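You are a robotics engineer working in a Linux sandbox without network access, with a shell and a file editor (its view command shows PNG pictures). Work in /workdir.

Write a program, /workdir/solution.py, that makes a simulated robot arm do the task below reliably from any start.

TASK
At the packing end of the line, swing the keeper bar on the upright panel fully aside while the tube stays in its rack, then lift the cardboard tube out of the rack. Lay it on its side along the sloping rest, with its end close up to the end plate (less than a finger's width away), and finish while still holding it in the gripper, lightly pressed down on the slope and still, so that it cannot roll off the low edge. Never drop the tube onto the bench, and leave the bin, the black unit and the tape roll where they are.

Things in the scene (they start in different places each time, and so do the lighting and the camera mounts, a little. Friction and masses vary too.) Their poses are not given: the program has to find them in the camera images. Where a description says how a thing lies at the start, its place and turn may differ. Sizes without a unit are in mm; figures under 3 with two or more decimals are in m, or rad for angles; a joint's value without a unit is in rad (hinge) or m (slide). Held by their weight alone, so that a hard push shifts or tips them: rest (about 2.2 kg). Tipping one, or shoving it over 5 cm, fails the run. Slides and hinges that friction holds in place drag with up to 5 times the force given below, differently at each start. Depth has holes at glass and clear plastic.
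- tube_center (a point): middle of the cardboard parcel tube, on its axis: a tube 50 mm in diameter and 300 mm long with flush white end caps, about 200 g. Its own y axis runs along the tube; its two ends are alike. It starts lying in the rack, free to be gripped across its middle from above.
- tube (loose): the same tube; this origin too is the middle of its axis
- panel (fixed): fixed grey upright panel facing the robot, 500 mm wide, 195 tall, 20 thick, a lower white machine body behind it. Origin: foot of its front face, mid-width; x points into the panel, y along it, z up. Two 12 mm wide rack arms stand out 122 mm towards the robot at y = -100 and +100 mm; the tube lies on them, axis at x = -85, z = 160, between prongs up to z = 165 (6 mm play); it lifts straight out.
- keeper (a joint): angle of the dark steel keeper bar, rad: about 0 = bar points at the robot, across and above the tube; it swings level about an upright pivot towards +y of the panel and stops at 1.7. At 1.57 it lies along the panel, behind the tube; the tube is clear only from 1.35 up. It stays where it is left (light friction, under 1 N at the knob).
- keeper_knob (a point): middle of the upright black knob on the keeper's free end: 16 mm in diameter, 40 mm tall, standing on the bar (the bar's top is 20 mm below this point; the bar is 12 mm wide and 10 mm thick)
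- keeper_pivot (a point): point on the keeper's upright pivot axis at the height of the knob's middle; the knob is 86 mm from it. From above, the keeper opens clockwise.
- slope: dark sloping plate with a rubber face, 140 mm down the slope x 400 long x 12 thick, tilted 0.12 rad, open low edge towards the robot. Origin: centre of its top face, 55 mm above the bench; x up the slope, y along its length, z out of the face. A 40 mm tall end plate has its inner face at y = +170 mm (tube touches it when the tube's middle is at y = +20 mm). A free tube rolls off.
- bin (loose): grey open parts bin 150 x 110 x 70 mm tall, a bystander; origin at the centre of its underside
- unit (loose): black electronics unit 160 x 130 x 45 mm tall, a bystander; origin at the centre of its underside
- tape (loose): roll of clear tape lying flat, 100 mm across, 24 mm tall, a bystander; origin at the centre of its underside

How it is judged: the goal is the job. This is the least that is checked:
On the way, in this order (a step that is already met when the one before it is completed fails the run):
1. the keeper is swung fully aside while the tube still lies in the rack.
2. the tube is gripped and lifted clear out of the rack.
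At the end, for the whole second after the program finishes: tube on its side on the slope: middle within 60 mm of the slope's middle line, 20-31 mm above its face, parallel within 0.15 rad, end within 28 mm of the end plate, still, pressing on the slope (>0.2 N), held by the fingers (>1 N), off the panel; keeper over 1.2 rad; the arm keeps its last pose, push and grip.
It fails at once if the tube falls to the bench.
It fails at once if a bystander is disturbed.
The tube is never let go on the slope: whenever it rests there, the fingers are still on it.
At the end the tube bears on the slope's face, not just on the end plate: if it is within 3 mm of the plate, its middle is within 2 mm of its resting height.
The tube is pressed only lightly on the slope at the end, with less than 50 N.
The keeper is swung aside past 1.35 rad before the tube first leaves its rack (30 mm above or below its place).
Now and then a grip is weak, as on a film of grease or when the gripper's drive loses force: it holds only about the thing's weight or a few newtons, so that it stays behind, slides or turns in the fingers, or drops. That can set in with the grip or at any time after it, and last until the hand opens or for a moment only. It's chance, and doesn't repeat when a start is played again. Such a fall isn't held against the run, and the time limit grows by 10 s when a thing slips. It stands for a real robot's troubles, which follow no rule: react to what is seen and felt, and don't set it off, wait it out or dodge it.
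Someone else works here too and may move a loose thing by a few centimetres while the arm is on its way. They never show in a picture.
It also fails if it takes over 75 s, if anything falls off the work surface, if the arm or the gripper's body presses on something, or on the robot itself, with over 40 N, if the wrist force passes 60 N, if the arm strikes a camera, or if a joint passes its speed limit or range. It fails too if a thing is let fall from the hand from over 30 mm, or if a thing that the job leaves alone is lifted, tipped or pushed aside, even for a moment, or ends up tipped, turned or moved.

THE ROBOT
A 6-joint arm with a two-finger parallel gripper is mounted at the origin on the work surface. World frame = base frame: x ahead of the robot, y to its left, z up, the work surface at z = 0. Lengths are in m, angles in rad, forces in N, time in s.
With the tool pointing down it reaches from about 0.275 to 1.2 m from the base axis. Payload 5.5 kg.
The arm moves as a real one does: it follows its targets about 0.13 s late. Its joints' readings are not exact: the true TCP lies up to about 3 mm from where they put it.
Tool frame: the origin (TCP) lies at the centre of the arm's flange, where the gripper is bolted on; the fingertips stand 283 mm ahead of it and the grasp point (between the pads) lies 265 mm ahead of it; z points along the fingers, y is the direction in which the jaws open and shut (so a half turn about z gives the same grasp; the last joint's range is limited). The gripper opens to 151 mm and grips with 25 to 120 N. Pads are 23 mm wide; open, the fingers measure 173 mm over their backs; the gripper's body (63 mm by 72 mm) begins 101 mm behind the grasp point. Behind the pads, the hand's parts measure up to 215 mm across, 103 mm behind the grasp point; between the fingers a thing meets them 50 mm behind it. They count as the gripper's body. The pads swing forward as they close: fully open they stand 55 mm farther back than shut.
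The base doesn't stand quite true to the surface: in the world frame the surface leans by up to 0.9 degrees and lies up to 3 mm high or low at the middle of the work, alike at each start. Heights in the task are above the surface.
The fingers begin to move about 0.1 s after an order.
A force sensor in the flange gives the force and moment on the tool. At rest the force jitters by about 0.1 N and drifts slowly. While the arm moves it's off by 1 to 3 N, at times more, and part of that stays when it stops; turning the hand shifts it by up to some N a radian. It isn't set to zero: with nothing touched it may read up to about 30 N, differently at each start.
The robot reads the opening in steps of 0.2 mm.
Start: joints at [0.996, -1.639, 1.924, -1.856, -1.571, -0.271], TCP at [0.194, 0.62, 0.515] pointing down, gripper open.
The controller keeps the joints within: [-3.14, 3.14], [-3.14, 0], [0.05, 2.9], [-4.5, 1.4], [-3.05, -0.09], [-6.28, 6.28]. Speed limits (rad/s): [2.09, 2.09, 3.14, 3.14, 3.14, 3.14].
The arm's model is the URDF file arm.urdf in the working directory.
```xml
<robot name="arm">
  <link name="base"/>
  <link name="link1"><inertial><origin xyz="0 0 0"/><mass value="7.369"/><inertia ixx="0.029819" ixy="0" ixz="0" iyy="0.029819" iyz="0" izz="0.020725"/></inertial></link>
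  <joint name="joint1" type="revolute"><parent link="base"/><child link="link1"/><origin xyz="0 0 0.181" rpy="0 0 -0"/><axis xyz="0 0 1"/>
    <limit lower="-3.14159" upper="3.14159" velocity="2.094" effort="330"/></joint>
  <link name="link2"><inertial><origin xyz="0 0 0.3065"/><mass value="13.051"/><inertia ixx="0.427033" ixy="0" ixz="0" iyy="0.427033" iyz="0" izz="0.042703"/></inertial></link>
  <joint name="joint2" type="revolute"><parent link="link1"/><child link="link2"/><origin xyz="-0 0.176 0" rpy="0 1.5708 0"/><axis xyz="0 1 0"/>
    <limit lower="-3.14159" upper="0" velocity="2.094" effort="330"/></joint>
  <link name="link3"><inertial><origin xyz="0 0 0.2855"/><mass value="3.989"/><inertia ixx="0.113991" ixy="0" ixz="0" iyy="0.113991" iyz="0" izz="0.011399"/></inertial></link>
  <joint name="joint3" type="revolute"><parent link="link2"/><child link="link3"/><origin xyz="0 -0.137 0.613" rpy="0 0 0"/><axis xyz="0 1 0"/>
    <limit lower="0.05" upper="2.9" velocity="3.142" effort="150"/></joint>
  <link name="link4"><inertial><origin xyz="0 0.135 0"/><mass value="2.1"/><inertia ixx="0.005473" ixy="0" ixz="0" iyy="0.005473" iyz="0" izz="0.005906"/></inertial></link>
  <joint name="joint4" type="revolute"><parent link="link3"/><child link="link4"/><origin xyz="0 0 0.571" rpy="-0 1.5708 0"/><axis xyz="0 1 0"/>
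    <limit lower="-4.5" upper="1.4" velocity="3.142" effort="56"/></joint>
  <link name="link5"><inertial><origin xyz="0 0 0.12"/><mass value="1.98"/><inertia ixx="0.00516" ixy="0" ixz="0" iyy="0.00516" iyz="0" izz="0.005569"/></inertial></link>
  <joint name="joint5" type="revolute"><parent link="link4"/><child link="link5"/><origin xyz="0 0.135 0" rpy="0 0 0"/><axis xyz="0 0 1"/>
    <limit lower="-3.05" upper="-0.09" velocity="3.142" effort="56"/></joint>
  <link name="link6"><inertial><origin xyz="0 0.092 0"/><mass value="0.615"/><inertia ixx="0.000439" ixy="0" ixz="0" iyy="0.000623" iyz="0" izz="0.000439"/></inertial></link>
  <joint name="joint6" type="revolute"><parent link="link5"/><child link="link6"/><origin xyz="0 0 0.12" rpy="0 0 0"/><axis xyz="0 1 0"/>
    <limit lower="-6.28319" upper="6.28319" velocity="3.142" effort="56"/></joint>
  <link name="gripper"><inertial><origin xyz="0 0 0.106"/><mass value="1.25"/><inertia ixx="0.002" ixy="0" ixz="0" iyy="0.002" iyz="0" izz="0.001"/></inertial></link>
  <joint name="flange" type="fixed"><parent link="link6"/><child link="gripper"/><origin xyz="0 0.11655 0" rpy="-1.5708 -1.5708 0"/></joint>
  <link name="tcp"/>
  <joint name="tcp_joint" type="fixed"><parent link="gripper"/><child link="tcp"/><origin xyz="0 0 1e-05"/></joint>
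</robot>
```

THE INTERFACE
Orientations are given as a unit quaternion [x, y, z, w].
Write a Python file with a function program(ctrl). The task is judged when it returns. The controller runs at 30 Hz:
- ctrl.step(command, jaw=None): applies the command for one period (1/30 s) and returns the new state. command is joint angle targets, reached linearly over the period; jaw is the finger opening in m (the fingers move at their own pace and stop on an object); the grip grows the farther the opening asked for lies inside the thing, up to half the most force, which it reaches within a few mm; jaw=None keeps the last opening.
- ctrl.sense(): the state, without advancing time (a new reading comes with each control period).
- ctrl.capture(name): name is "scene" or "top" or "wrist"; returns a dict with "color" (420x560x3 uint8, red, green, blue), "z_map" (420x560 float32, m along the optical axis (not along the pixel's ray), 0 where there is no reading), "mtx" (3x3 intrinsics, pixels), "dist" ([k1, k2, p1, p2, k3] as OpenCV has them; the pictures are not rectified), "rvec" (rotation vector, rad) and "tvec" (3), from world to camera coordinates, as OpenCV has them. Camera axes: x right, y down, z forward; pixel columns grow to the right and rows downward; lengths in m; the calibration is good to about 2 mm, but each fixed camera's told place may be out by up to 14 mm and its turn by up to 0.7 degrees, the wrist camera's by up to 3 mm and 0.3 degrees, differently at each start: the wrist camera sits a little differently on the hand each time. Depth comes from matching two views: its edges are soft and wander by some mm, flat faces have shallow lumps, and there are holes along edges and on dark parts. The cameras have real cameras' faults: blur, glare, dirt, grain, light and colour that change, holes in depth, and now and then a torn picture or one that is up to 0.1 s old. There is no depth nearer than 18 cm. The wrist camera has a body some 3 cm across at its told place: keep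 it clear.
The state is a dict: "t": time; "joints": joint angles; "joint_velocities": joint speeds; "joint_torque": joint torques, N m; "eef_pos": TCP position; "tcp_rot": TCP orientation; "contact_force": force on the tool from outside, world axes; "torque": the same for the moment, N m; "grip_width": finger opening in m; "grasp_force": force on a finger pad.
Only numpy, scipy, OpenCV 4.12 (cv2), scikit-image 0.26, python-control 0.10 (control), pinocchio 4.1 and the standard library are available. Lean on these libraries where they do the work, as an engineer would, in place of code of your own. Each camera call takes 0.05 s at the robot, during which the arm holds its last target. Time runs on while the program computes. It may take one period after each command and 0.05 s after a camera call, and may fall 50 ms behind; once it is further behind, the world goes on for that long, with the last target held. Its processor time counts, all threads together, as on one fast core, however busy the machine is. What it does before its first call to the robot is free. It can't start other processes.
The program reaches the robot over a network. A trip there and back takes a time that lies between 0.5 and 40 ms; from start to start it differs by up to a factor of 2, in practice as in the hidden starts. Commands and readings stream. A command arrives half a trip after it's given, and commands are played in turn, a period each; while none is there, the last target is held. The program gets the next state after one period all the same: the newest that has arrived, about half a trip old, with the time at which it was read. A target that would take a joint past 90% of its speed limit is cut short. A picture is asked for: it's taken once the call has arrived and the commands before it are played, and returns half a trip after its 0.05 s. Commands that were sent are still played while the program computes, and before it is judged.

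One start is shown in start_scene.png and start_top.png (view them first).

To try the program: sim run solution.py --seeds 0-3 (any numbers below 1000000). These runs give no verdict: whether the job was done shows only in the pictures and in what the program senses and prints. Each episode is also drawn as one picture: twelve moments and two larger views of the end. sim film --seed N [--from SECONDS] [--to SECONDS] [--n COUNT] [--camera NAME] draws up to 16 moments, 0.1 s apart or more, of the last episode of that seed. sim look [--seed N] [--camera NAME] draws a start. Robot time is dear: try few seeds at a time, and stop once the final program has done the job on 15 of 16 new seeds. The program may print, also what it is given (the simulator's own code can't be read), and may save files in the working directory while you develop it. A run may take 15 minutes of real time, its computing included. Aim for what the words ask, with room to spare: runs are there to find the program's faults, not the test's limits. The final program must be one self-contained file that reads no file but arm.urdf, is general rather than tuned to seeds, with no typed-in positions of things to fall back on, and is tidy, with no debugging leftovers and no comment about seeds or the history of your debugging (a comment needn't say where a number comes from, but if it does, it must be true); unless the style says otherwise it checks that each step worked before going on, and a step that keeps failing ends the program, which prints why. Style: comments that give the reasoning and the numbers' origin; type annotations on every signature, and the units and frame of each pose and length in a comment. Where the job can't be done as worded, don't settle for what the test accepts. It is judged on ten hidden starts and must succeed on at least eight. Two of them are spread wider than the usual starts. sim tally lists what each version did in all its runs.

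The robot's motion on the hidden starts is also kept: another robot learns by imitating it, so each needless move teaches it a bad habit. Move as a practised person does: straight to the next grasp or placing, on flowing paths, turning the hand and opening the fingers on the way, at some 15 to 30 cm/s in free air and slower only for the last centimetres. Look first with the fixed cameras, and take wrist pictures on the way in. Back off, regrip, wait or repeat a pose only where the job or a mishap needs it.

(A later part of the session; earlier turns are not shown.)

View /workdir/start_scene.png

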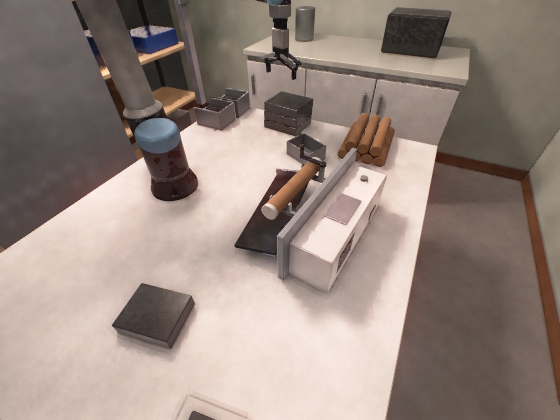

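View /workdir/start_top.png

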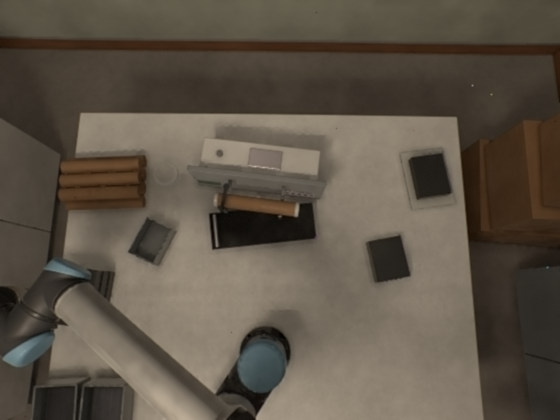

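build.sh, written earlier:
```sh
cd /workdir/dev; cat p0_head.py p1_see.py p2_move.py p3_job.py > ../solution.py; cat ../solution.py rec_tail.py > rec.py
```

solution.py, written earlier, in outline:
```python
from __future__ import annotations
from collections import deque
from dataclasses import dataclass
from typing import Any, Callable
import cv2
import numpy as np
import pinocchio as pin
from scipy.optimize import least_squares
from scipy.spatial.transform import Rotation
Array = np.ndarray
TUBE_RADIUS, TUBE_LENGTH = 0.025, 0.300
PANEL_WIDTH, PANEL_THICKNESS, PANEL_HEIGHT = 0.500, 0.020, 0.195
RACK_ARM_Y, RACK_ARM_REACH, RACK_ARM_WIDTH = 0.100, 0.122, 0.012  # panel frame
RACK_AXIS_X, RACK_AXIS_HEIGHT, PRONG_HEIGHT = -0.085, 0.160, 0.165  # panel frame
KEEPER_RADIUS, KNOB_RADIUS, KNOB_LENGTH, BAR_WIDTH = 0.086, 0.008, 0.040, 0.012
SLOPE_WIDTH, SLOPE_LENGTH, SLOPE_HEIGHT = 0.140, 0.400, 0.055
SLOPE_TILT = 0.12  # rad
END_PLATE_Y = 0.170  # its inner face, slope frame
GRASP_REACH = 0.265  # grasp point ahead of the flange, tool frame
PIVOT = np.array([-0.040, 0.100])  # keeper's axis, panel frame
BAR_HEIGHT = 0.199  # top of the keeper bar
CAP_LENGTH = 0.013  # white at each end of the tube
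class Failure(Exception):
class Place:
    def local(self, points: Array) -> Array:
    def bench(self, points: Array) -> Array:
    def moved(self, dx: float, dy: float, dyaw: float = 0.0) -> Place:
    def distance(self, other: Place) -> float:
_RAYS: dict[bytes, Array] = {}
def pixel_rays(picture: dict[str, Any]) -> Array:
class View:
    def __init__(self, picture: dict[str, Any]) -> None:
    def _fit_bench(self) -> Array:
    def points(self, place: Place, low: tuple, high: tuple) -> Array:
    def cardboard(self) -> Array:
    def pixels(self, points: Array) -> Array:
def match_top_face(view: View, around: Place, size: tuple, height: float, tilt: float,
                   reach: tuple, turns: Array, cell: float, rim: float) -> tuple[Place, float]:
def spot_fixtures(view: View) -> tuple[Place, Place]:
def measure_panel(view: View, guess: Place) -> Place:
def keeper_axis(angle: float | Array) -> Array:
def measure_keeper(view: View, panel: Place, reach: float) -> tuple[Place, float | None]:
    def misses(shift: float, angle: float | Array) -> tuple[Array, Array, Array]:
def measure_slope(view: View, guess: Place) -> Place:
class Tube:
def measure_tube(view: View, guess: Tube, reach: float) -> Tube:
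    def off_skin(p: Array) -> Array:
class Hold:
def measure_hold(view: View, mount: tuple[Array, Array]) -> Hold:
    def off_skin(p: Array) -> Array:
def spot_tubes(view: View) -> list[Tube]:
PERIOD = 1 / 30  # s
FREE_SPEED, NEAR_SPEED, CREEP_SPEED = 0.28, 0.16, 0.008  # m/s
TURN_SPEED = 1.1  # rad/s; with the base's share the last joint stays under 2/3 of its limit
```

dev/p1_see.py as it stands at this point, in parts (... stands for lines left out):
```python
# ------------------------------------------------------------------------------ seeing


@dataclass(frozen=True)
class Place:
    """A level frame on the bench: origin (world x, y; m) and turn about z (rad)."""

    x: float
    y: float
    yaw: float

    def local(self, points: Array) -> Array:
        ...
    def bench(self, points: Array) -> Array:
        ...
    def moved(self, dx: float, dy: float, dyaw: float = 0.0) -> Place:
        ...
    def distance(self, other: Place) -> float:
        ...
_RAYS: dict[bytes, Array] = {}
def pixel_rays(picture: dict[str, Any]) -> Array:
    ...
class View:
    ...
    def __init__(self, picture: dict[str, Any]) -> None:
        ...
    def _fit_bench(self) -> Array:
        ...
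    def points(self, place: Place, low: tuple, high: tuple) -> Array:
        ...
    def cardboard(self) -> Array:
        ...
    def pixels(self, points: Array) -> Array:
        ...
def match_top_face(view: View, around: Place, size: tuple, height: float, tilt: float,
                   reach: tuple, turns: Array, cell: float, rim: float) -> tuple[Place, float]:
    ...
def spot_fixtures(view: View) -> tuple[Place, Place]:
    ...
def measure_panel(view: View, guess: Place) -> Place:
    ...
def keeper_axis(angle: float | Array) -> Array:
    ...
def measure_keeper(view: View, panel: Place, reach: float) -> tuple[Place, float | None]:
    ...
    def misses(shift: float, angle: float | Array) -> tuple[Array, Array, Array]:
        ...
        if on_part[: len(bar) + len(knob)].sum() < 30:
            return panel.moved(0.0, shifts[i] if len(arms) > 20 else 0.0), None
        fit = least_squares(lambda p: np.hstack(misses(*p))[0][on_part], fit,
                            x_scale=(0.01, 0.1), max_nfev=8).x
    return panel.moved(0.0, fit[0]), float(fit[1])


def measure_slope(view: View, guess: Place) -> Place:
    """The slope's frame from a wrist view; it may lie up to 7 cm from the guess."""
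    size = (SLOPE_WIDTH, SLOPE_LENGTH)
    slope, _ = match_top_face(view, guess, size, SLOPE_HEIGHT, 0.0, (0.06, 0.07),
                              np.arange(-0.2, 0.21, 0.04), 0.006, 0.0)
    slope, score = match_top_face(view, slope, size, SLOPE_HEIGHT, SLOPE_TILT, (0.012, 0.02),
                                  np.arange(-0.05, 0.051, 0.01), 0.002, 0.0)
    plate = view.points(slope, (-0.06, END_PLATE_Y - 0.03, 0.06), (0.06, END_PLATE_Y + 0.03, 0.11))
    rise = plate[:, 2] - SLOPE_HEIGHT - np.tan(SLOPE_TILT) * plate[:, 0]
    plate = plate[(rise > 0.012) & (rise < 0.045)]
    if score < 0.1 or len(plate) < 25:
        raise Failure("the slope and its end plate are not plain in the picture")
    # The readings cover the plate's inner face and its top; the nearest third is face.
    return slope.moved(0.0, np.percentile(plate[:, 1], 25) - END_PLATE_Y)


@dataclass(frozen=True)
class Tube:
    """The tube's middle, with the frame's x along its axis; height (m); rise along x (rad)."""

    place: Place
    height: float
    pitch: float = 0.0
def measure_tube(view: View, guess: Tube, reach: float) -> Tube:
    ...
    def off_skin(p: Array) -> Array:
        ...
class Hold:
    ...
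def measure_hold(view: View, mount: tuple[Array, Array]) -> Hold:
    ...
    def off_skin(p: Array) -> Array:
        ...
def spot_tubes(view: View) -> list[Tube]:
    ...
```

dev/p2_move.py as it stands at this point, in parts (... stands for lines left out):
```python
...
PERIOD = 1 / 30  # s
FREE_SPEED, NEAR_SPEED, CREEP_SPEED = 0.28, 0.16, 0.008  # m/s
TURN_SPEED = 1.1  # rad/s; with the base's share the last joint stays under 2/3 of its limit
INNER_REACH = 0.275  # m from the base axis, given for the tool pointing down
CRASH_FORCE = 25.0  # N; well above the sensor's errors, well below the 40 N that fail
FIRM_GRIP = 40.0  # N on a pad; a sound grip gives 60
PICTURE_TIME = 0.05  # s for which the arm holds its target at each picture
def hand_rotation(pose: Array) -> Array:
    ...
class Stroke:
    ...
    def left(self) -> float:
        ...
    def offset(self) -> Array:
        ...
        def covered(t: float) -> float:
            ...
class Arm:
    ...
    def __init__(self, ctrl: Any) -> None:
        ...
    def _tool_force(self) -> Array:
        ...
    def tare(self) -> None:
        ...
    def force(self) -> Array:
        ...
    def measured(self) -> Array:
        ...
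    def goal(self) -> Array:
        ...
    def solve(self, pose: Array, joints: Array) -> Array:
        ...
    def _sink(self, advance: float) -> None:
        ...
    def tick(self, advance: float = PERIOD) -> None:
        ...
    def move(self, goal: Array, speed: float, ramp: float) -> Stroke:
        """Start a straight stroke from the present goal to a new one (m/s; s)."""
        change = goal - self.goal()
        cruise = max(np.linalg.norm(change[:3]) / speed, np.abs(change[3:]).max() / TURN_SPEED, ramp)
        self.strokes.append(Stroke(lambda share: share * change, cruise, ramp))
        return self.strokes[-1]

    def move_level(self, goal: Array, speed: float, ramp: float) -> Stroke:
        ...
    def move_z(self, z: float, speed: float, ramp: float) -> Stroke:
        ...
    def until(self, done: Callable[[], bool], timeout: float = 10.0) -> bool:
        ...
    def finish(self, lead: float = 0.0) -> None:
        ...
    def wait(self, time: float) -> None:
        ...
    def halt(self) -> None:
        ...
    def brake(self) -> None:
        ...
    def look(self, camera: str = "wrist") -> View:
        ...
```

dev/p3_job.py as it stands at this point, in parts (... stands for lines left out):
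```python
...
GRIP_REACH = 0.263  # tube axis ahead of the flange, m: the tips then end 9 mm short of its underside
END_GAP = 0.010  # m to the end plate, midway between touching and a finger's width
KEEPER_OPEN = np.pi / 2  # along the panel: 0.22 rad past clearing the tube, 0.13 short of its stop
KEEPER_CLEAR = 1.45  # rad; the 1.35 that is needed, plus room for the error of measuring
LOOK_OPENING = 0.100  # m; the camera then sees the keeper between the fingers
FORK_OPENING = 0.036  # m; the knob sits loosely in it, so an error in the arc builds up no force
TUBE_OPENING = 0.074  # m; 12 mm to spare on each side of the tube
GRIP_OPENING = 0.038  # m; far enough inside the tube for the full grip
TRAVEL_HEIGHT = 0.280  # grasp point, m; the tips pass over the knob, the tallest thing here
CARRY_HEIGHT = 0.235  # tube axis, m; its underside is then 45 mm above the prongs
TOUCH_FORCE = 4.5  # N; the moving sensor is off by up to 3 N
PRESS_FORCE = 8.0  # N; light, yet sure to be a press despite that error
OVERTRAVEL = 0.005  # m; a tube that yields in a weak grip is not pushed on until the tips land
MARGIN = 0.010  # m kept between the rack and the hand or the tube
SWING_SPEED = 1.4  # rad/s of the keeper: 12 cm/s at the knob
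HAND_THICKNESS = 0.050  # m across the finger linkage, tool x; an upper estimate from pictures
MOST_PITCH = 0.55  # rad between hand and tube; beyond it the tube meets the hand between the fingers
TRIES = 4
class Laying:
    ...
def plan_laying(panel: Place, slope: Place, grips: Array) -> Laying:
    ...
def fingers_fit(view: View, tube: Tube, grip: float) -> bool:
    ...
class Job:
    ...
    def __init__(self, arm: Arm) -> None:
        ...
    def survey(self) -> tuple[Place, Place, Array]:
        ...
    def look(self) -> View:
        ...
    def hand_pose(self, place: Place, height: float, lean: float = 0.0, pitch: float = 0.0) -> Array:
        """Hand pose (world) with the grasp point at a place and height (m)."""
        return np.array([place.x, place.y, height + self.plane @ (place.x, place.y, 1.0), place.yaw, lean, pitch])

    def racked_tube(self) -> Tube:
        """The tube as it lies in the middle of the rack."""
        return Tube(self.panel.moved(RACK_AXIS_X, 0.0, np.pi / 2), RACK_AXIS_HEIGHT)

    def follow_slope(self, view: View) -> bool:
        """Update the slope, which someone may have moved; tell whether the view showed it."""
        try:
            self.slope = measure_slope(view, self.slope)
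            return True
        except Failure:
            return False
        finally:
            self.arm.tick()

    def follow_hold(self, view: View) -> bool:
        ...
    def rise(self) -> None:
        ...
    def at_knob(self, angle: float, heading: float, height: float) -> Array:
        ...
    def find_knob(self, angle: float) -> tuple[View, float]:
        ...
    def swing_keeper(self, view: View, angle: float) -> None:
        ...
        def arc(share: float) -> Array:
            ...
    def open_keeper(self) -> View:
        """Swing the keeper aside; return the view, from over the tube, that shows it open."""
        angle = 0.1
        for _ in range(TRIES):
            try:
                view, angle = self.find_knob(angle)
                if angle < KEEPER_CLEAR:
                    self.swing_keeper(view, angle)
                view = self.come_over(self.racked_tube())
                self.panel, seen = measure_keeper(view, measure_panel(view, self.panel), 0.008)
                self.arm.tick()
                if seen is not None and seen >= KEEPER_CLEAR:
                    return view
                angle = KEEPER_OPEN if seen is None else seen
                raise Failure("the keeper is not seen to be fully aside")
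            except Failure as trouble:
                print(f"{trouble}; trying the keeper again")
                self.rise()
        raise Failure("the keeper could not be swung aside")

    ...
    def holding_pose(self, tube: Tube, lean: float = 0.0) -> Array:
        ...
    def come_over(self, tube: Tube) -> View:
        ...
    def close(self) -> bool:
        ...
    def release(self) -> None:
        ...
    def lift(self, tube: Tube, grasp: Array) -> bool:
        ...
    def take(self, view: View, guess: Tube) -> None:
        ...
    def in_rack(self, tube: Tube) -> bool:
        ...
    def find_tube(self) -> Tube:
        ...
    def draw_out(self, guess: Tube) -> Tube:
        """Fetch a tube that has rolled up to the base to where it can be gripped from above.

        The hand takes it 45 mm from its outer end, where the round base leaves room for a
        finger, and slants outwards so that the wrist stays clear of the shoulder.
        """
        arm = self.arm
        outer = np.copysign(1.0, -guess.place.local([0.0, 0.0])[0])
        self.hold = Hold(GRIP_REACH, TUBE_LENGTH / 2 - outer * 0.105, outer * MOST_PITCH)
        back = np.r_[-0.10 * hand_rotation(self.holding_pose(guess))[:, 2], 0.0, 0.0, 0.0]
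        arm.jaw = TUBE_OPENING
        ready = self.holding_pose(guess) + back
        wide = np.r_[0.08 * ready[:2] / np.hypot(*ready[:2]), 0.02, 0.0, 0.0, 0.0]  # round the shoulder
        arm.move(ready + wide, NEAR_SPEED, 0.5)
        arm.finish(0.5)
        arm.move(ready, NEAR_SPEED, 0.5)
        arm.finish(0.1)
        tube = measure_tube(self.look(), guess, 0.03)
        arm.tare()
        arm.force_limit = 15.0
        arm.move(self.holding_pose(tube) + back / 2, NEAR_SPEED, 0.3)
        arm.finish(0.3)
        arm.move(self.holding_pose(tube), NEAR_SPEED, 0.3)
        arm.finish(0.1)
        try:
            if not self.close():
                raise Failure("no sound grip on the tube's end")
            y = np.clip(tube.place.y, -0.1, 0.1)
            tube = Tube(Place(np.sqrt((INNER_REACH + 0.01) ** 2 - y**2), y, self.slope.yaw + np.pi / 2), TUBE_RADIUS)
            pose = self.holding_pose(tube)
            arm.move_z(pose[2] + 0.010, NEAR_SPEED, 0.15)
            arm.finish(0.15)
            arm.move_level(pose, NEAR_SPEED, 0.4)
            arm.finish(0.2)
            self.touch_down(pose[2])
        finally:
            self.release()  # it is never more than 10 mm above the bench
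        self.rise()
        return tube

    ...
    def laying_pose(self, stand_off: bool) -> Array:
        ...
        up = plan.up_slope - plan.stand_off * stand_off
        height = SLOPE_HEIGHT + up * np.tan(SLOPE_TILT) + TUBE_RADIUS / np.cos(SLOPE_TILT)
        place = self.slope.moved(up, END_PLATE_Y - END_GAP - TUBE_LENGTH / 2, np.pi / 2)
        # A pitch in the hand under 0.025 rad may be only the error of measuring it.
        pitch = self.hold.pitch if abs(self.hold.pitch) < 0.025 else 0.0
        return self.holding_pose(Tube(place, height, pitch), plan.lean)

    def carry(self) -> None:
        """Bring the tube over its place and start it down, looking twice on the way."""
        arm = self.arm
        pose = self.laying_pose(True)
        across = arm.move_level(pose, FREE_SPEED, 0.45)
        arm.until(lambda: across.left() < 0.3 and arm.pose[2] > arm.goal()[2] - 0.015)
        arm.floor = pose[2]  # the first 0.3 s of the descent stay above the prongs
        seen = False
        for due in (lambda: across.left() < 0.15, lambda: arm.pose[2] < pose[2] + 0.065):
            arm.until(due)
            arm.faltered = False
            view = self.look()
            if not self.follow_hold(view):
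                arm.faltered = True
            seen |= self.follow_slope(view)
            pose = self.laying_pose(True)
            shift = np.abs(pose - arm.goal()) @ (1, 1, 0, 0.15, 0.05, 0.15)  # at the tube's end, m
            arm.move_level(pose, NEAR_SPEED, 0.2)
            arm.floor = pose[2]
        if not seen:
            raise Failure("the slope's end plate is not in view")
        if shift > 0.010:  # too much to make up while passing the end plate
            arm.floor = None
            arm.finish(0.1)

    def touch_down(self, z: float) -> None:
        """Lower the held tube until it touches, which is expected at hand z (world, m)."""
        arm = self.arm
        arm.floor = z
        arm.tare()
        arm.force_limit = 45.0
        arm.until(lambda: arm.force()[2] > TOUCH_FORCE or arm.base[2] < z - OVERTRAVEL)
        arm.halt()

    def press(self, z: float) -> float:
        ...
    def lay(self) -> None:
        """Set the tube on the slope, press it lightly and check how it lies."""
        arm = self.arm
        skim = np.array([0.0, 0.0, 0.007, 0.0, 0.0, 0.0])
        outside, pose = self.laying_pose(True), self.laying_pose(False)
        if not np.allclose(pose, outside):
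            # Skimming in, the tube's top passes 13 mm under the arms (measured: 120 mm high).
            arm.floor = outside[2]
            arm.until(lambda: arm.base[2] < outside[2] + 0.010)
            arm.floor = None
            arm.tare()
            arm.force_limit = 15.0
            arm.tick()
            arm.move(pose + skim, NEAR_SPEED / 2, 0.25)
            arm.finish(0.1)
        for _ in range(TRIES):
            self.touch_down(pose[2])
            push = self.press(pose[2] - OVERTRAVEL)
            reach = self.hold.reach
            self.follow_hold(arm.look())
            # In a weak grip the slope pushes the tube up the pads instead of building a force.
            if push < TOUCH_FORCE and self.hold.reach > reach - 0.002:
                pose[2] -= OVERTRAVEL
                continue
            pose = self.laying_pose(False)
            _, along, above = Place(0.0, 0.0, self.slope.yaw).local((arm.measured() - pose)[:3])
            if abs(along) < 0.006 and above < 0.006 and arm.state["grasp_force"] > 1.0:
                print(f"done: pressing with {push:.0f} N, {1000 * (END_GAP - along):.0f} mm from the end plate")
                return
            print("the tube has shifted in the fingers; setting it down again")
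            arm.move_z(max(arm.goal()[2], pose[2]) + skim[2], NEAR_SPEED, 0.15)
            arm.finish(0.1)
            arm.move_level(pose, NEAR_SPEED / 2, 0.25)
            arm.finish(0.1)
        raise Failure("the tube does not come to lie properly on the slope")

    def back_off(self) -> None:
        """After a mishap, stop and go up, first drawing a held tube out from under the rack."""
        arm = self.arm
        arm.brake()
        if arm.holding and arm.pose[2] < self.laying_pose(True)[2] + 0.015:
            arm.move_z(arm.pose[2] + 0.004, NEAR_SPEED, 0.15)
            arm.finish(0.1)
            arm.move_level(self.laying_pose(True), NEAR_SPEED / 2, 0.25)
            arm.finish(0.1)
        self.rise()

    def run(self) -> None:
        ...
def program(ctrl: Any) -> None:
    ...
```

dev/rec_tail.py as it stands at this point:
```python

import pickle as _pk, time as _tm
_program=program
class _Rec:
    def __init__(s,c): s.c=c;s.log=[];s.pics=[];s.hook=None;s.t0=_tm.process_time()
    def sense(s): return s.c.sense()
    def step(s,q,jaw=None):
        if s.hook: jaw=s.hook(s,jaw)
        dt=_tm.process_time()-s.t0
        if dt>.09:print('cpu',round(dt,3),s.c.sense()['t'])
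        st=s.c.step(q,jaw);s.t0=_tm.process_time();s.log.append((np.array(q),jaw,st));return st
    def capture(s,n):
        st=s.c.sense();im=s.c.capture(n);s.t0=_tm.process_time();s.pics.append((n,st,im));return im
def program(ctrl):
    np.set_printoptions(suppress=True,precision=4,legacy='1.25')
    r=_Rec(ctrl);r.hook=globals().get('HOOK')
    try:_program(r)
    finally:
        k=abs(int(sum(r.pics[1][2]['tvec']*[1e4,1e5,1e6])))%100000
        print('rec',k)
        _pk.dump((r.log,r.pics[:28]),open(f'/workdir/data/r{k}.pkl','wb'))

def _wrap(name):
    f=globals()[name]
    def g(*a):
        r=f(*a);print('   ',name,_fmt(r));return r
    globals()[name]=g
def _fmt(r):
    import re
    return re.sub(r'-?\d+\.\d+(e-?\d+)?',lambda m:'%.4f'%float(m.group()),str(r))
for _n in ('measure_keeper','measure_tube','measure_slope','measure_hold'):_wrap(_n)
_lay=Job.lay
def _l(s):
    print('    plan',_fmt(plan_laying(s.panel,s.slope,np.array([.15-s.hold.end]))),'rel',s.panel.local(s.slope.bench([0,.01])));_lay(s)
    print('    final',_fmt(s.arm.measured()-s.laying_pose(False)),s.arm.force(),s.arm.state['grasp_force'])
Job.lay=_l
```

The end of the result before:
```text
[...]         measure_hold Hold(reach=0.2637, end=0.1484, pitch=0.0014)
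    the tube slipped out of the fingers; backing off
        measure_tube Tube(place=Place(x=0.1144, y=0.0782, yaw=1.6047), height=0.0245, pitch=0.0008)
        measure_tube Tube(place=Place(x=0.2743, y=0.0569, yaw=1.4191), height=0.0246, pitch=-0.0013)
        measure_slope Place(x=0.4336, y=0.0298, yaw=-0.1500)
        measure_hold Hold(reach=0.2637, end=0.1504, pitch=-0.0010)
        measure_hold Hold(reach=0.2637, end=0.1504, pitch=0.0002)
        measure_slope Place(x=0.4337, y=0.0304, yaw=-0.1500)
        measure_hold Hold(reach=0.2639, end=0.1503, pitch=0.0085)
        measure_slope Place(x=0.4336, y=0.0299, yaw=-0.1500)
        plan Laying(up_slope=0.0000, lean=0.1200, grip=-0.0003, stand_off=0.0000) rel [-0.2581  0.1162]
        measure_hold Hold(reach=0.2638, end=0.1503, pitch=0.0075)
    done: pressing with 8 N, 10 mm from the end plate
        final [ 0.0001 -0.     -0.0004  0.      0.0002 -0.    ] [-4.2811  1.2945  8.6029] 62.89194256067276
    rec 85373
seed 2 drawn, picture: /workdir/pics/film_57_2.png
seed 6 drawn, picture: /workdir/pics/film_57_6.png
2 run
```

```bash
cd /workdir/dev; cat > t8.py <<'E'
import sys,os;os.chdir('/workdir');sys.path.insert(0,'/workdir')
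from solution import *
import pickle,time,glob
np.set_printoptions(suppress=True,precision=4,legacy='1.25')
for k in sorted(glob.glob('data/r*')):
  log,pics=pickle.load(open(k,'rb'))
  V=np.array([s['joint_velocities'] for *_,s in log])/[2.09,2.09,3.14,3.14,3.14,3.14];i,j=np.unravel_index(abs(V).argmax(),V.shape);print(k,'speed',V[i,j].round(2),j,log[i][2]['t'],log[i][2]['eef_pos'])
  p,s0=spot_fixtures(View(pics[1][2]));s=measure_slope(View(pics[-2][2]),s0);v=View(pics[-1][2])
  for dx,dy in((0,0),(.02,.025),(-.02,-.025)):
    try:m=measure_slope(v,s.moved(dx,dy));print('   ',s.local([m.x,m.y]),round(m.yaw-s.yaw,3),len(v.points(s,(-.06,.16,.07),(.06,.19,.11))))
    except Failure as e:print(e)
E
python3 t8.py; python3 show.py 97024
```

View /workdir/v.png

```bash
cd /workdir; sim film --seed 2 --from 8.6 --to 24 --n 16
```

```text
data/r6900.pkl speed 0.6 0 20.675 [ 0.2826 -0.0958  0.5413]
the slope and its end plate are not plain in the picture
the slope and its end plate are not plain in the picture
the slope and its end plate are not plain in the picture
data/r70371.pkl speed 0.51 5 4.575 [0.5758 0.0129 0.4927]
the slope and its end plate are not plain in the picture
the slope and its end plate are not plain in the picture
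the slope and its end plate are not plain in the picture
data/r76183.pkl speed 0.52 5 4.0333 [0.481  0.1573 0.4975]
the slope and its end plate are not plain in the picture
the slope and its end plate are not plain in the picture
the slope and its end plate are not plain in the picture
data/r84418.pkl speed 0.5 5 4.275 [0.5569 0.0827 0.49  ]
the slope and its end plate are not plain in the picture
the slope and its end plate are not plain in the picture
the slope and its end plate are not plain in the picture
data/r85373.pkl speed -0.89 0 20.35 [0.2862 0.1509 0.5416]
the slope and its end plate are not plain in the picture
the slope and its end plate are not plain in the picture
the slope and its end plate are not plain in the picture
data/r85714.pkl speed 0.51 5 4.5833 [0.5691 0.0198 0.4918]
the slope and its end plate are not plain in the picture
the slope and its end plate are not plain in the picture
the slope and its end plate are not plain in the picture
data/r97024.pkl speed -0.9 0 21.4667 [0.2861 0.087  0.5428]
the slope and its end plate are not plain in the picture
the slope and its end plate are not plain in the picture
the slope and its end plate are not plain in the picture
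```

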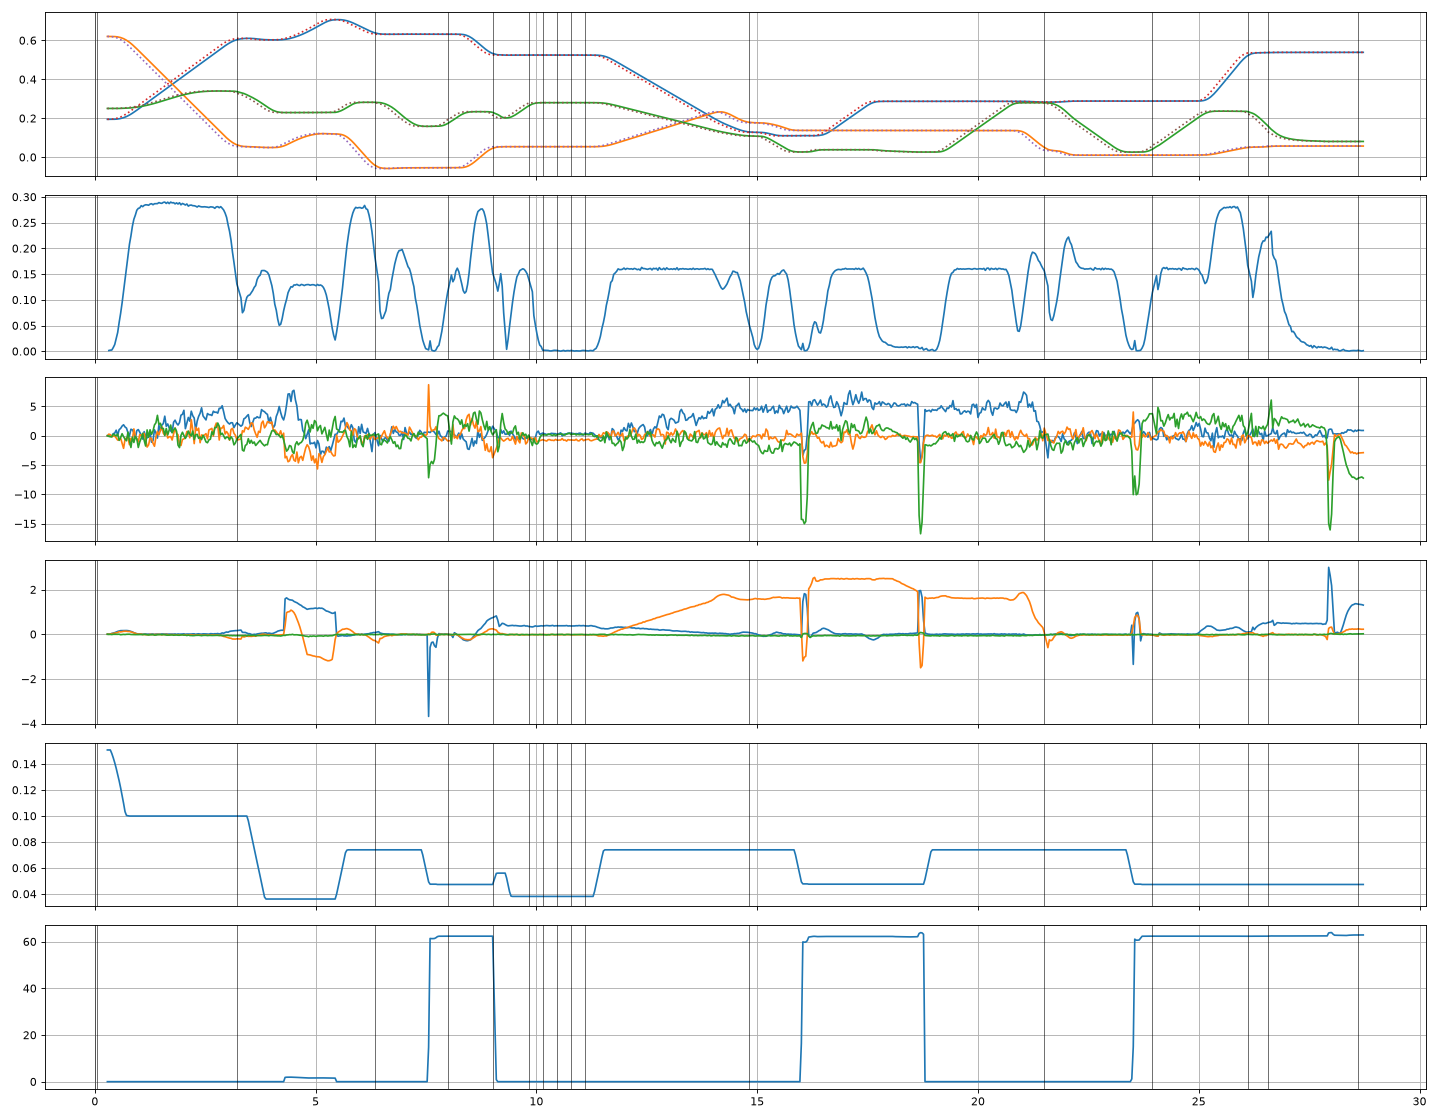

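```text
picture: /workdir/pics/part_0_2.png
```

View /workdir/pics/part_0_2.png

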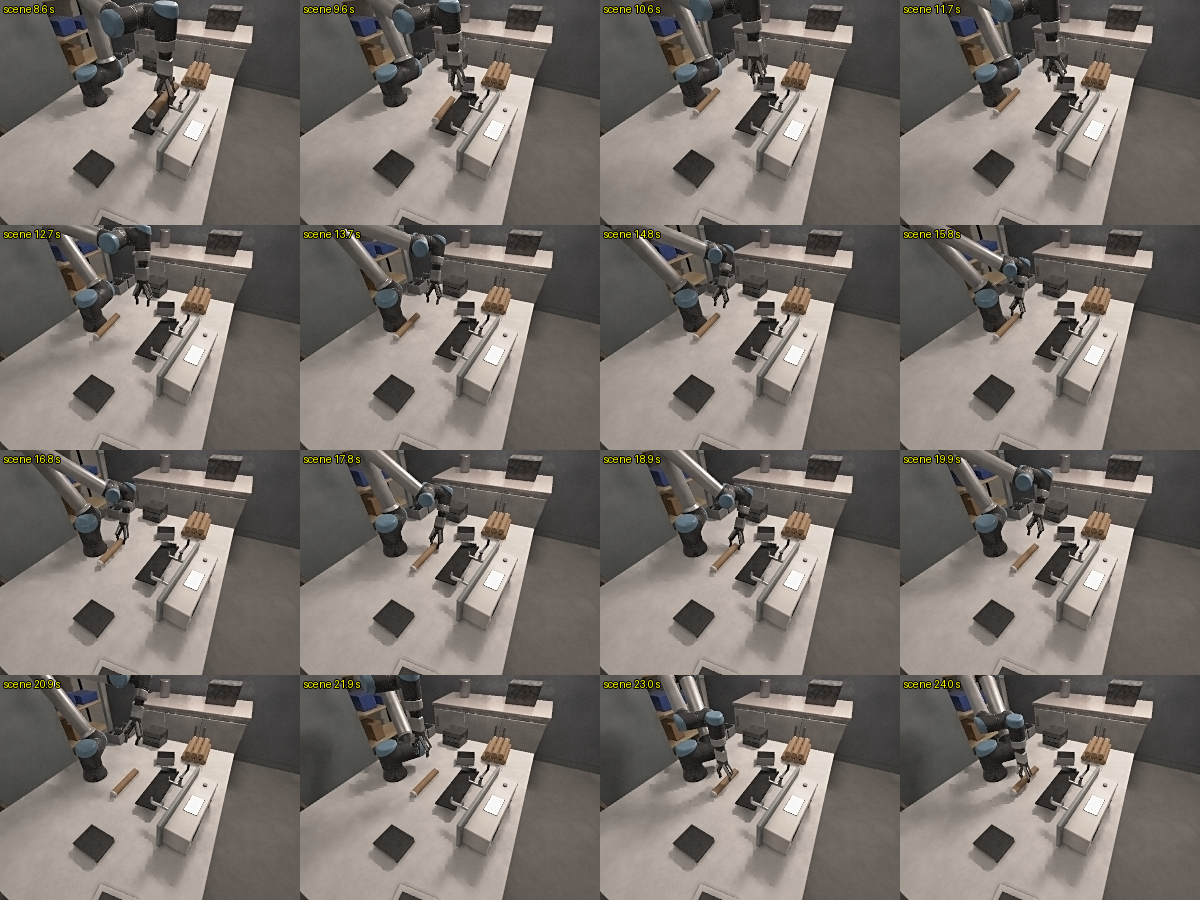

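```bash
cd /workdir/dev; python3 - <<'E'
s=open('p1_see.py').read()
i=s.index('def measure_slope');j=s.index('@dataclass(frozen=True)\nclass Tube')
s=s[:i]+'''def measure_slope(view: View, guess: Place, landed: bool) -> Place:
    """The slope's frame from a wrist view; it may lie up to 7 cm from the guess.

    Its outline gives x and the turn, its end plate y. With the tube landed the plate is
    too near the camera for depth, and the line where the face stops at its foot stands in.
    """
    size = (SLOPE_WIDTH, SLOPE_LENGTH)
    slope, _ = match_top_face(view, guess, size, SLOPE_HEIGHT, 0.0, (0.06, 0.07),
                              np.arange(-0.2, 0.21, 0.04), 0.006, 0.0)
    slope, score = match_top_face(view, slope, size, SLOPE_HEIGHT, SLOPE_TILT, (0.012, 0.02),
                                  np.arange(-0.05, 0.051, 0.01), 0.002, 0.0)
    points = view.points(slope, (-0.06, END_PLATE_Y - 0.09, 0.04), (0.05, END_PLATE_Y + 0.07, 0.11))
    rise = points[:, 2] - SLOPE_HEIGHT - np.tan(SLOPE_TILT) * points[:, 0]
    if landed:
        face = np.sort(points[np.abs(rise) < 0.005, 1])
        face = np.split(face, np.flatnonzero(np.diff(face) > 0.010) + 1)[0]  # not past the plate
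        plate = face[-100:] if len(face) > 300 else face[:0]
    else:
        plate = points[(rise > 0.012) & (rise < 0.045) & (np.abs(points[:, 1] - END_PLATE_Y) < 0.04), 1]
    if score < 0.08 or len(plate) < 25:
        raise Failure("the slope and its end plate are not plain in the picture")
    # Readings on the plate cover its inner face and its top; the nearest of them are the face.
    return slope.moved(0.0, np.percentile(plate, 80 if landed else 25) - END_PLATE_Y)


'''+s[j:]
open('p1_see.py','w').write(s)
s=open('p2_move.py').read()
s=s.replace('''        change = goal - self.goal()
        cruise = max(np.linalg.norm(change[:3]) / speed, np.abs(change[3:]).max() / TURN_SPEED, ramp)
''','''        change = goal - self.goal()
        # Tilting the hand swings the flange about the grasp point; that is paced too.
        flange = change[:3] - GRASP_REACH * (hand_rotation(goal) - hand_rotation(goal - change))[:, 2]
        cruise = max(np.linalg.norm(change[:3]) / speed, np.linalg.norm(flange) / FREE_SPEED,
                     abs(change[3]) / TURN_SPEED, ramp)
''')
open('p2_move.py','w').write(s)
t=open('t8.py').read().replace("pics[-2][2]),s0)","pics[-2][2]),s0,False)").replace("s.moved(dx,dy))","s.moved(dx,dy),True)")
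open('t8.py','w').write(t)
E
sh build.sh; python3 t8.py
```

```text
data/r6900.pkl speed 0.6 0 20.675 [ 0.2826 -0.0958  0.5413]
    [0.0005 0.0007] 0.01 10
    [0.0015 0.0007] 0.01 10
    [0.0014 0.0012] 0.02 10
data/r70371.pkl speed 0.51 5 4.575 [0.5758 0.0129 0.4927]
    [0.     0.0008] 0.0 40
    [0.0017 0.0007] 0.0 40
    [0.     0.0008] 0.0 40
data/r76183.pkl speed 0.52 5 4.0333 [0.481  0.1573 0.4975]
    [0.0005 0.0012] 0.01 31
    [0.     0.0008] 0.0 31
    [-0.      0.0008] 0.0 31
data/r84418.pkl speed 0.5 5 4.275 [0.5569 0.0827 0.49  ]
    [0.0019 0.0001] 0.01 31
    [0.0018 0.0001] 0.01 31
    [0.0019 0.0001] 0.01 31
data/r85373.pkl speed -0.89 0 20.35 [0.2862 0.1509 0.5416]
    [0.0023 0.0014] 0.02 24
    [0.0015 0.0008] 0.01 24
    [0.0015 0.0008] 0.01 24
data/r85714.pkl speed 0.51 5 4.5833 [0.5691 0.0198 0.4918]
    [0.0005 0.0008] 0.01 46
    [-0.      0.0003] 0.0 46
    [-0.      0.0003] 0.0 46
data/r97024.pkl speed -0.9 0 21.4667 [0.2861 0.087  0.5428]
    [0.0005 0.0006] 0.01 32
    [0.0025 0.0015] 0.03 32
    [-0.      0.0003] 0.0 32
```

```bash
cd /workdir/dev; python3 - <<'E'
s=open('p3_job.py').read()
s=s.replace("def follow_slope(self, view: View) -> bool:","def follow_slope(self, view: View, landed: bool = False) -> bool:").replace("measure_slope(view, self.slope)","measure_slope(view, self.slope, landed)")
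i=s.index("    def carry(self");j=s.index("    def touch_down(self")
s=s[:i]+'''    def carry(self) -> None:
        """Bring the tube over its place and start it down, looking twice on the way."""
        arm = self.arm
        pose = self.laying_pose(True)
        across = arm.move_level(pose, FREE_SPEED, 0.45)
        arm.until(lambda: across.left() < 0.3 and arm.pose[2] > arm.goal()[2] - 0.015)
        arm.floor = pose[2]  # the first 0.3 s of the descent stay above the prongs
        seen = False
        for due in (lambda: across.left() < 0.15, lambda: arm.pose[2] < pose[2] + 0.075):
            arm.until(due)
            arm.faltered = False
            view = self.look()
            seen |= self.follow_slope(view)
            if not self.follow_hold(view):
                arm.faltered = True
            pose = self.laying_pose(True)
            shift = np.abs(pose - arm.goal()) @ (1, 1, 0, 0.15, 0.05, 0.15)  # at the tube's end, m
            arm.move_level(pose, NEAR_SPEED, 0.2)
            arm.floor = pose[2]
        if not seen:
            raise Failure("the slope's end plate is not in view")
        if shift > 0.012:  # too much to make up while passing the end plate
            arm.floor = None
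            arm.finish(0.1)

'''+s[j:]
s=s.replace('''            reach = self.hold.reach
            self.follow_hold(arm.look())
''','''            reach, view = self.hold.reach, arm.look()
            self.follow_hold(view)
            self.follow_slope(view, landed=True)
''')
i=s.index("            _, along, above =");j=s.index("            arm.move_z(max(arm.goal()[2], pose[2])")
s=s[:i]+'''            miss = arm.measured() - pose
            across, along, above = Place(0.0, 0.0, self.slope.yaw).local(miss[:3])
            if above > 0.007 or abs(miss[5]) > 0.05:
                raise Failure("the tube is not lying flat on the slope")
            if abs(along) < 0.006 and abs(across) < 0.010:
                print(f"done: pressing with {push:.0f} N, {1000 * (END_GAP - along):.0f} mm from the end plate")
                return
            print("the tube is not where it should be on the slope; moving it over")
'''+s[j:]
i=s.index("        if arm.holding and arm.pose[2] <");j=s.index("        self.rise()\n\n    def run")
s=s[:i]+'''        if arm.holding and arm.pose[2] < RACK_AXIS_HEIGHT - 2 * TUBE_RADIUS:
            out = self.laying_pose(True) - self.laying_pose(False)
            if out.any():
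                arm.move(arm.pose + out + (0, 0, 0.005, 0, 0, 0), NEAR_SPEED / 2, 0.25)
                arm.finish(0.1)
'''+s[j:]
open('p3_job.py','w').write(s)
s=open('rec_tail.py').read()
s=s.replace("        print('rec',k)","        print('rec',k)\n        _pk.dump(0,open('/dev/null','wb')) if 0 else None")
open('rec_tail.py','w').write(s)
E
sh build.sh; cd ..; rm data/r* data/m*; sim run dev/rec.py --seeds 7-10,16,17,19,26 | grep -v drawn
```

```text
seed 7: ran (12.7 s, 0.08 s of it while the program computed)
  peaks (forces smoothed over 0.04 s; joint_speed as a share of its limit): {'wrist_N': 12.73, 'joint_speed': 0.49}
  printed:
    cpu 0.116 0.1833
        measure_keeper (Place(x=0.7077, y=-0.0221, yaw=-0.0819), 0.1706)
        measure_slope Place(x=0.5097, y=-0.1167, yaw=-0.0800)
        measure_keeper (Place(x=0.7071, y=-0.0223, yaw=-0.0813), 1.5572)
        measure_tube Tube(place=Place(x=0.6233, y=-0.0014, yaw=1.4969), height=0.1593, pitch=0.0001)
        measure_slope Place(x=0.5117, y=-0.1161, yaw=-0.0800)
        measure_hold Hold(reach=0.2638, end=0.1479, pitch=-0.0027)
        measure_slope Place(x=0.5093, y=-0.1214, yaw=-0.0900)
        measure_hold Hold(reach=0.2638, end=0.1478, pitch=0.0001)
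        measure_slope Place(x=0.5092, y=-0.1212, yaw=-0.0800)
        measure_hold Hold(reach=0.2638, end=0.1478, pitch=0.0008)
        plan Laying(up_slope=-0.0040, lean=0.1200, grip=0.0022, stand_off=0.0000) rel [-0.1892 -0.1046]
        measure_hold Hold(reach=0.2638, end=0.1478, pitch=-0.0005)
        measure_slope Place(x=0.5100, y=-0.1212, yaw=-0.0800)
    done: pressing with 8 N, 10 mm from the end plate
        final [-0.0007  0.     -0.0005  0.      0.     -0.0001] [-3.4196  1.657   8.4271] 62.741086184978485
    rec 66817
seed 8: ran (12.86 s, 0.07 s of it while the program computed)
  peaks (forces smoothed over 0.04 s; joint_speed as a share of its limit): {'wrist_N': 12.74, 'joint_speed': 0.5}; upsets: ['rest was moved 16 mm at 8.9 s']
  printed:
    cpu 0.111 0.175
        measure_keeper (Place(x=0.7101, y=0.0403, yaw=0.0475), 0.0337)
        measure_slope Place(x=0.4862, y=0.0421, yaw=-0.1000)
        measure_keeper (Place(x=0.7095, y=0.0403, yaw=0.0466), 1.5657)
        measure_tube Tube(place=Place(x=0.6257, y=0.0343, yaw=1.6149), height=0.1599, pitch=-0.0003)
        measure_slope Place(x=0.4862, y=0.0421, yaw=-0.1000)
        measure_hold Hold(reach=0.2636, end=0.1503, pitch=0.0009)
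        measure_slope Place(x=0.4839, y=0.0396, yaw=-0.1000)
        measure_hold Hold(reach=0.2636, end=0.1502, pitch=0.0039)
        measure_slope Place(x=0.4932, y=0.0520, yaw=-0.1000)
        measure_hold Hold(reach=0.2636, end=0.1502, pitch=0.0094)
        plan Laying(up_slope=0.0000, lean=0.1200, grip=-0.0002, stand_off=0.0000) rel [-0.2141  0.0317]
        measure_hold Hold(reach=0.2636, end=0.1501, pitch=0.0091)
        measure_slope Place(x=0.4938, y=0.0525, yaw=-0.0900)
    done: pressing with 8 N, 11 mm from the end plate
        final [-0.0005 -0.0005 -0.0001 -0.0099  0.     -0.    ] [-1.7023  0.4574  8.2537] 62.47361496090889
    rec 89382
seed 9: ran (13.78 s, 0.13 s of it while the program computed)
  peaks (forces smoothed over 0.04 s; joint_speed as a share of its limit): {'wrist_N': 13.1, 'joint_speed': 0.53}; upsets: ['rest was moved 22 mm at 9.7 s']
  printed:
    cpu 0.116 0.2333
        measure_keeper (Place(x=0.6139, y=-0.1476, yaw=0.0482), -0.0149)
        measure_slope Place(x=0.4284, y=0.0692, yaw=-0.1500)
        measure_keeper (Place(x=0.6162, y=-0.1502, yaw=0.0466), 1.5512)
        measure_tube Tube(place=Place(x=0.5306, y=-0.1401, yaw=1.6259), height=0.1608, pitch=-0.0005)
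        measure_hold Hold(reach=0.2626, end=0.1500, pitch=0.0045)
        measure_slope Place(x=0.4284, y=0.0675, yaw=-0.1400)
        measure_hold Hold(reach=0.2626, end=0.1500, pitch=0.0049)
        measure_slope Place(x=0.4087, y=0.0571, yaw=-0.1400)
        measure_hold Hold(reach=0.2626, end=0.1500, pitch=0.0031)
        plan Laying(up_slope=0.0000, lean=0.1200, grip=-0.0000, stand_off=0.0000) rel [-0.1957  0.2265]
        measure_hold Hold(reach=0.2625, end=0.1499, pitch=0.0124)
        measure_slope Place(x=0.4093, y=0.0561, yaw=-0.1400)
    done: pressing with 8 N, 9 mm from the end plate
        final [-0.0005  0.0009  0.0016  0.0001  0.0002 -0.    ] [-4.4075  1.1918  7.456 ] 63.37819755077362
    rec 90253
seed 10: ran (12.83 s, 0.12 s of it while the program computed)
  peaks (forces smoothed over 0.04 s; joint_speed as a share of its limit): {'wrist_N': 13.33, 'joint_speed': 0.51}
  printed:
    cpu 0.136 0.2167
        measure_keeper (Place(x=0.6557, y=-0.0449, yaw=-0.1026), 0.0954)
        measure_slope Place(x=0.5256, y=0.1185, yaw=0.0000)
        measure_keeper (Place(x=0.6531, y=-0.0437, yaw=-0.1014), 1.5717)
        measure_tube Tube(place=Place(x=0.5682, y=-0.0461, yaw=1.4749), height=0.1593, pitch=0.0010)
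        measure_slope Place(x=0.5236, y=0.1208, yaw=0.0000)
        measure_hold Hold(reach=0.2640, end=0.1505, pitch=0.0004)
        measure_slope Place(x=0.5197, y=0.1205, yaw=-0.0100)
        measure_hold Hold(reach=0.2639, end=0.1498, pitch=0.0036)
        measure_slope Place(x=0.5197, y=0.1211, yaw=-0.0100)
        measure_hold Hold(reach=0.2640, end=0.1497, pitch=0.0072)
        plan Laying(up_slope=-0.0120, lean=0.1200, grip=0.0003, stand_off=0.0000) rel [-0.1503  0.1604]
        measure_hold Hold(reach=0.2639, end=0.1503, pitch=0.0109)
        measure_slope Place(x=0.5202, y=0.1217, yaw=0.0000)
    done: pressing with 8 N, 10 mm from the end plate
        final [-0.0003  0.     -0.0006 -0.0099  0.0003 -0.    ] [-3.8754  0.1061  8.1547] 62.74469017982483
    rec 8176
seed 16: ran (10.55 s, 0.08 s of it while the program computed)
  peaks (forces smoothed over 0.04 s; joint_speed as a share of its limit): {'wrist_N': 12.39, 'joint_speed': 0.52}; upsets: ['rest was moved 20 mm at 3.7 s']
  printed:
    cpu 0.131 0.1917
        measure_keeper (Place(x=0.6014, y=-0.0414, yaw=-0.0562), 0.0102)
        measure_slope Place(x=0.4664, y=-0.0879, yaw=-0.1100)
        measure_keeper (Place(x=0.6001, y=-0.0416, yaw=-0.0564), 1.5697)
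        measure_tube Tube(place=Place(x=0.5150, y=-0.0509, yaw=1.5223), height=0.1591, pitch=0.0002)
        measure_slope Place(x=0.4857, y=-0.0921, yaw=-0.1200)
        measure_hold Hold(reach=0.2639, end=0.1498, pitch=0.0016)
        measure_hold Hold(reach=0.2638, end=0.1491, pitch=0.0027)
        measure_slope Place(x=0.5486, y=-0.1289, yaw=-0.0700)
        measure_hold Hold(reach=0.2639, end=0.1491, pitch=0.0064)
    the rack leaves the hand no room over the slope; backing off
    stopped: the rack leaves the hand no room over the slope
    rec 89894
seed 17: ran (12.43 s, 0.07 s of it while the program computed)
  peaks (forces smoothed over 0.04 s; joint_speed as a share of its limit): {'wrist_N': 13.11, 'joint_speed': 0.5}
  printed:
    cpu 0.116 0.1833
        measure_keeper (Place(x=0.6829, y=-0.0477, yaw=-0.0527), 0.1320)
        measure_slope Place(x=0.5369, y=-0.1428, yaw=-0.1300)
        measure_keeper (Place(x=0.6852, y=-0.0476, yaw=-0.0526), 1.5466)
        measure_tube Tube(place=Place(x=0.5991, y=-0.0440, yaw=1.5180), height=0.1608, pitch=-0.0009)
        measure_slope Place(x=0.5413, y=-0.1405, yaw=-0.1300)
        measure_hold Hold(reach=0.2629, end=0.1489, pitch=0.0011)
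        measure_slope Place(x=0.5430, y=-0.1454, yaw=-0.1100)
        measure_hold Hold(reach=0.2630, end=0.1487, pitch=0.0106)
        measure_slope Place(x=0.5412, y=-0.1452, yaw=-0.1400)
        measure_hold Hold(reach=0.2629, end=0.1487, pitch=0.0125)
        plan Laying(up_slope=-0.0480, lean=0.1200, grip=0.0013, stand_off=0.0000) rel [-0.1379 -0.0951]
        measure_hold Hold(reach=0.2629, end=0.1487, pitch=0.0110)
        measure_slope Place(x=0.5412, y=-0.1447, yaw=-0.1400)
    done: pressing with 8 N, 10 mm from the end plate
        final [-0.0001 -0.0005  0.0009  0.     -0.0001 -0.0001] [-2.3728  1.7683  8.3328] 62.81861811876297
    rec 87086
seed 19: ran (12.67 s, 0.12 s of it while the program computed)
  peaks (forces smoothed over 0.04 s; joint_speed as a share of its limit): {'wrist_N': 11.72, 'joint_speed': 0.52}
  printed:
    cpu 0.12 0.225
        measure_keeper (Place(x=0.6012, y=-0.0956, yaw=-0.1289), 0.0464)
        measure_slope Place(x=0.4848, y=-0.0182, yaw=-0.0400)
        measure_keeper (Place(x=0.6014, y=-0.0966, yaw=-0.1301), 1.5548)
        measure_tube Tube(place=Place(x=0.5180, y=-0.0796, yaw=1.4417), height=0.1592, pitch=0.0013)
        measure_slope Place(x=0.4849, y=-0.0162, yaw=-0.0500)
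        measure_hold Hold(reach=0.2637, end=0.1648, pitch=-0.0033)
        measure_slope Place(x=0.4829, y=-0.0165, yaw=-0.0500)
        measure_hold Hold(reach=0.2637, end=0.1646, pitch=0.0022)
        measure_slope Place(x=0.4828, y=-0.0178, yaw=-0.0500)
        measure_hold Hold(reach=0.2638, end=0.1647, pitch=0.0001)
        plan Laying(up_slope=-0.0280, lean=0.1200, grip=-0.0147, stand_off=0.0000) rel [-0.1285  0.0727]
        measure_hold Hold(reach=0.2637, end=0.1650, pitch=0.0077)
        measure_slope Place(x=0.4829, y=-0.0174, yaw=-0.0500)
    done: pressing with 8 N, 10 mm from the end plate
        final [-0.     -0.0001 -0.0006 -0.     -0.     -0.    ] [-3.2792  2.0342  8.2089] 62.846680730581284
    rec 83558
seed 26: ran (12.98 s, 0.1 s of it while the program computed)
  peaks (forces smoothed over 0.04 s; joint_speed as a share of its limit): {'wrist_N': 13.36, 'joint_speed': 0.52}
  printed:
    cpu 0.148 0.2
        measure_keeper (Place(x=0.6428, y=-0.1377, yaw=0.0277), 0.1029)
        measure_slope Place(x=0.5234, y=0.0482, yaw=0.1000)
        measure_keeper (Place(x=0.6400, y=-0.1410, yaw=0.0275), 1.5918)
        measure_tube Tube(place=Place(x=0.5556, y=-0.1393, yaw=1.5908), height=0.1601, pitch=-0.0010)
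        measure_hold Hold(reach=0.2634, end=0.1490, pitch=-0.0048)
        measure_slope Place(x=0.5174, y=0.0480, yaw=0.1000)
        measure_hold Hold(reach=0.2636, end=0.1495, pitch=0.0107)
        measure_slope Place(x=0.5175, y=0.0474, yaw=0.1000)
        measure_hold Hold(reach=0.2635, end=0.1495, pitch=0.0043)
        plan Laying(up_slope=-0.0480, lean=0.1200, grip=0.0005, stand_off=0.0000) rel [-0.118   0.2017]
        measure_hold Hold(reach=0.2634, end=0.1495, pitch=0.0068)
        measure_slope Place(x=0.5175, y=0.0478, yaw=0.1000)
    done: pressing with 8 N, 10 mm from the end plate
        final [ 0.     -0.0004  0.0004  0.     -0.0001  0.    ] [-4.4906  1.2482  8.6266] 62.80290484428406
    rec 3818
8 run
```

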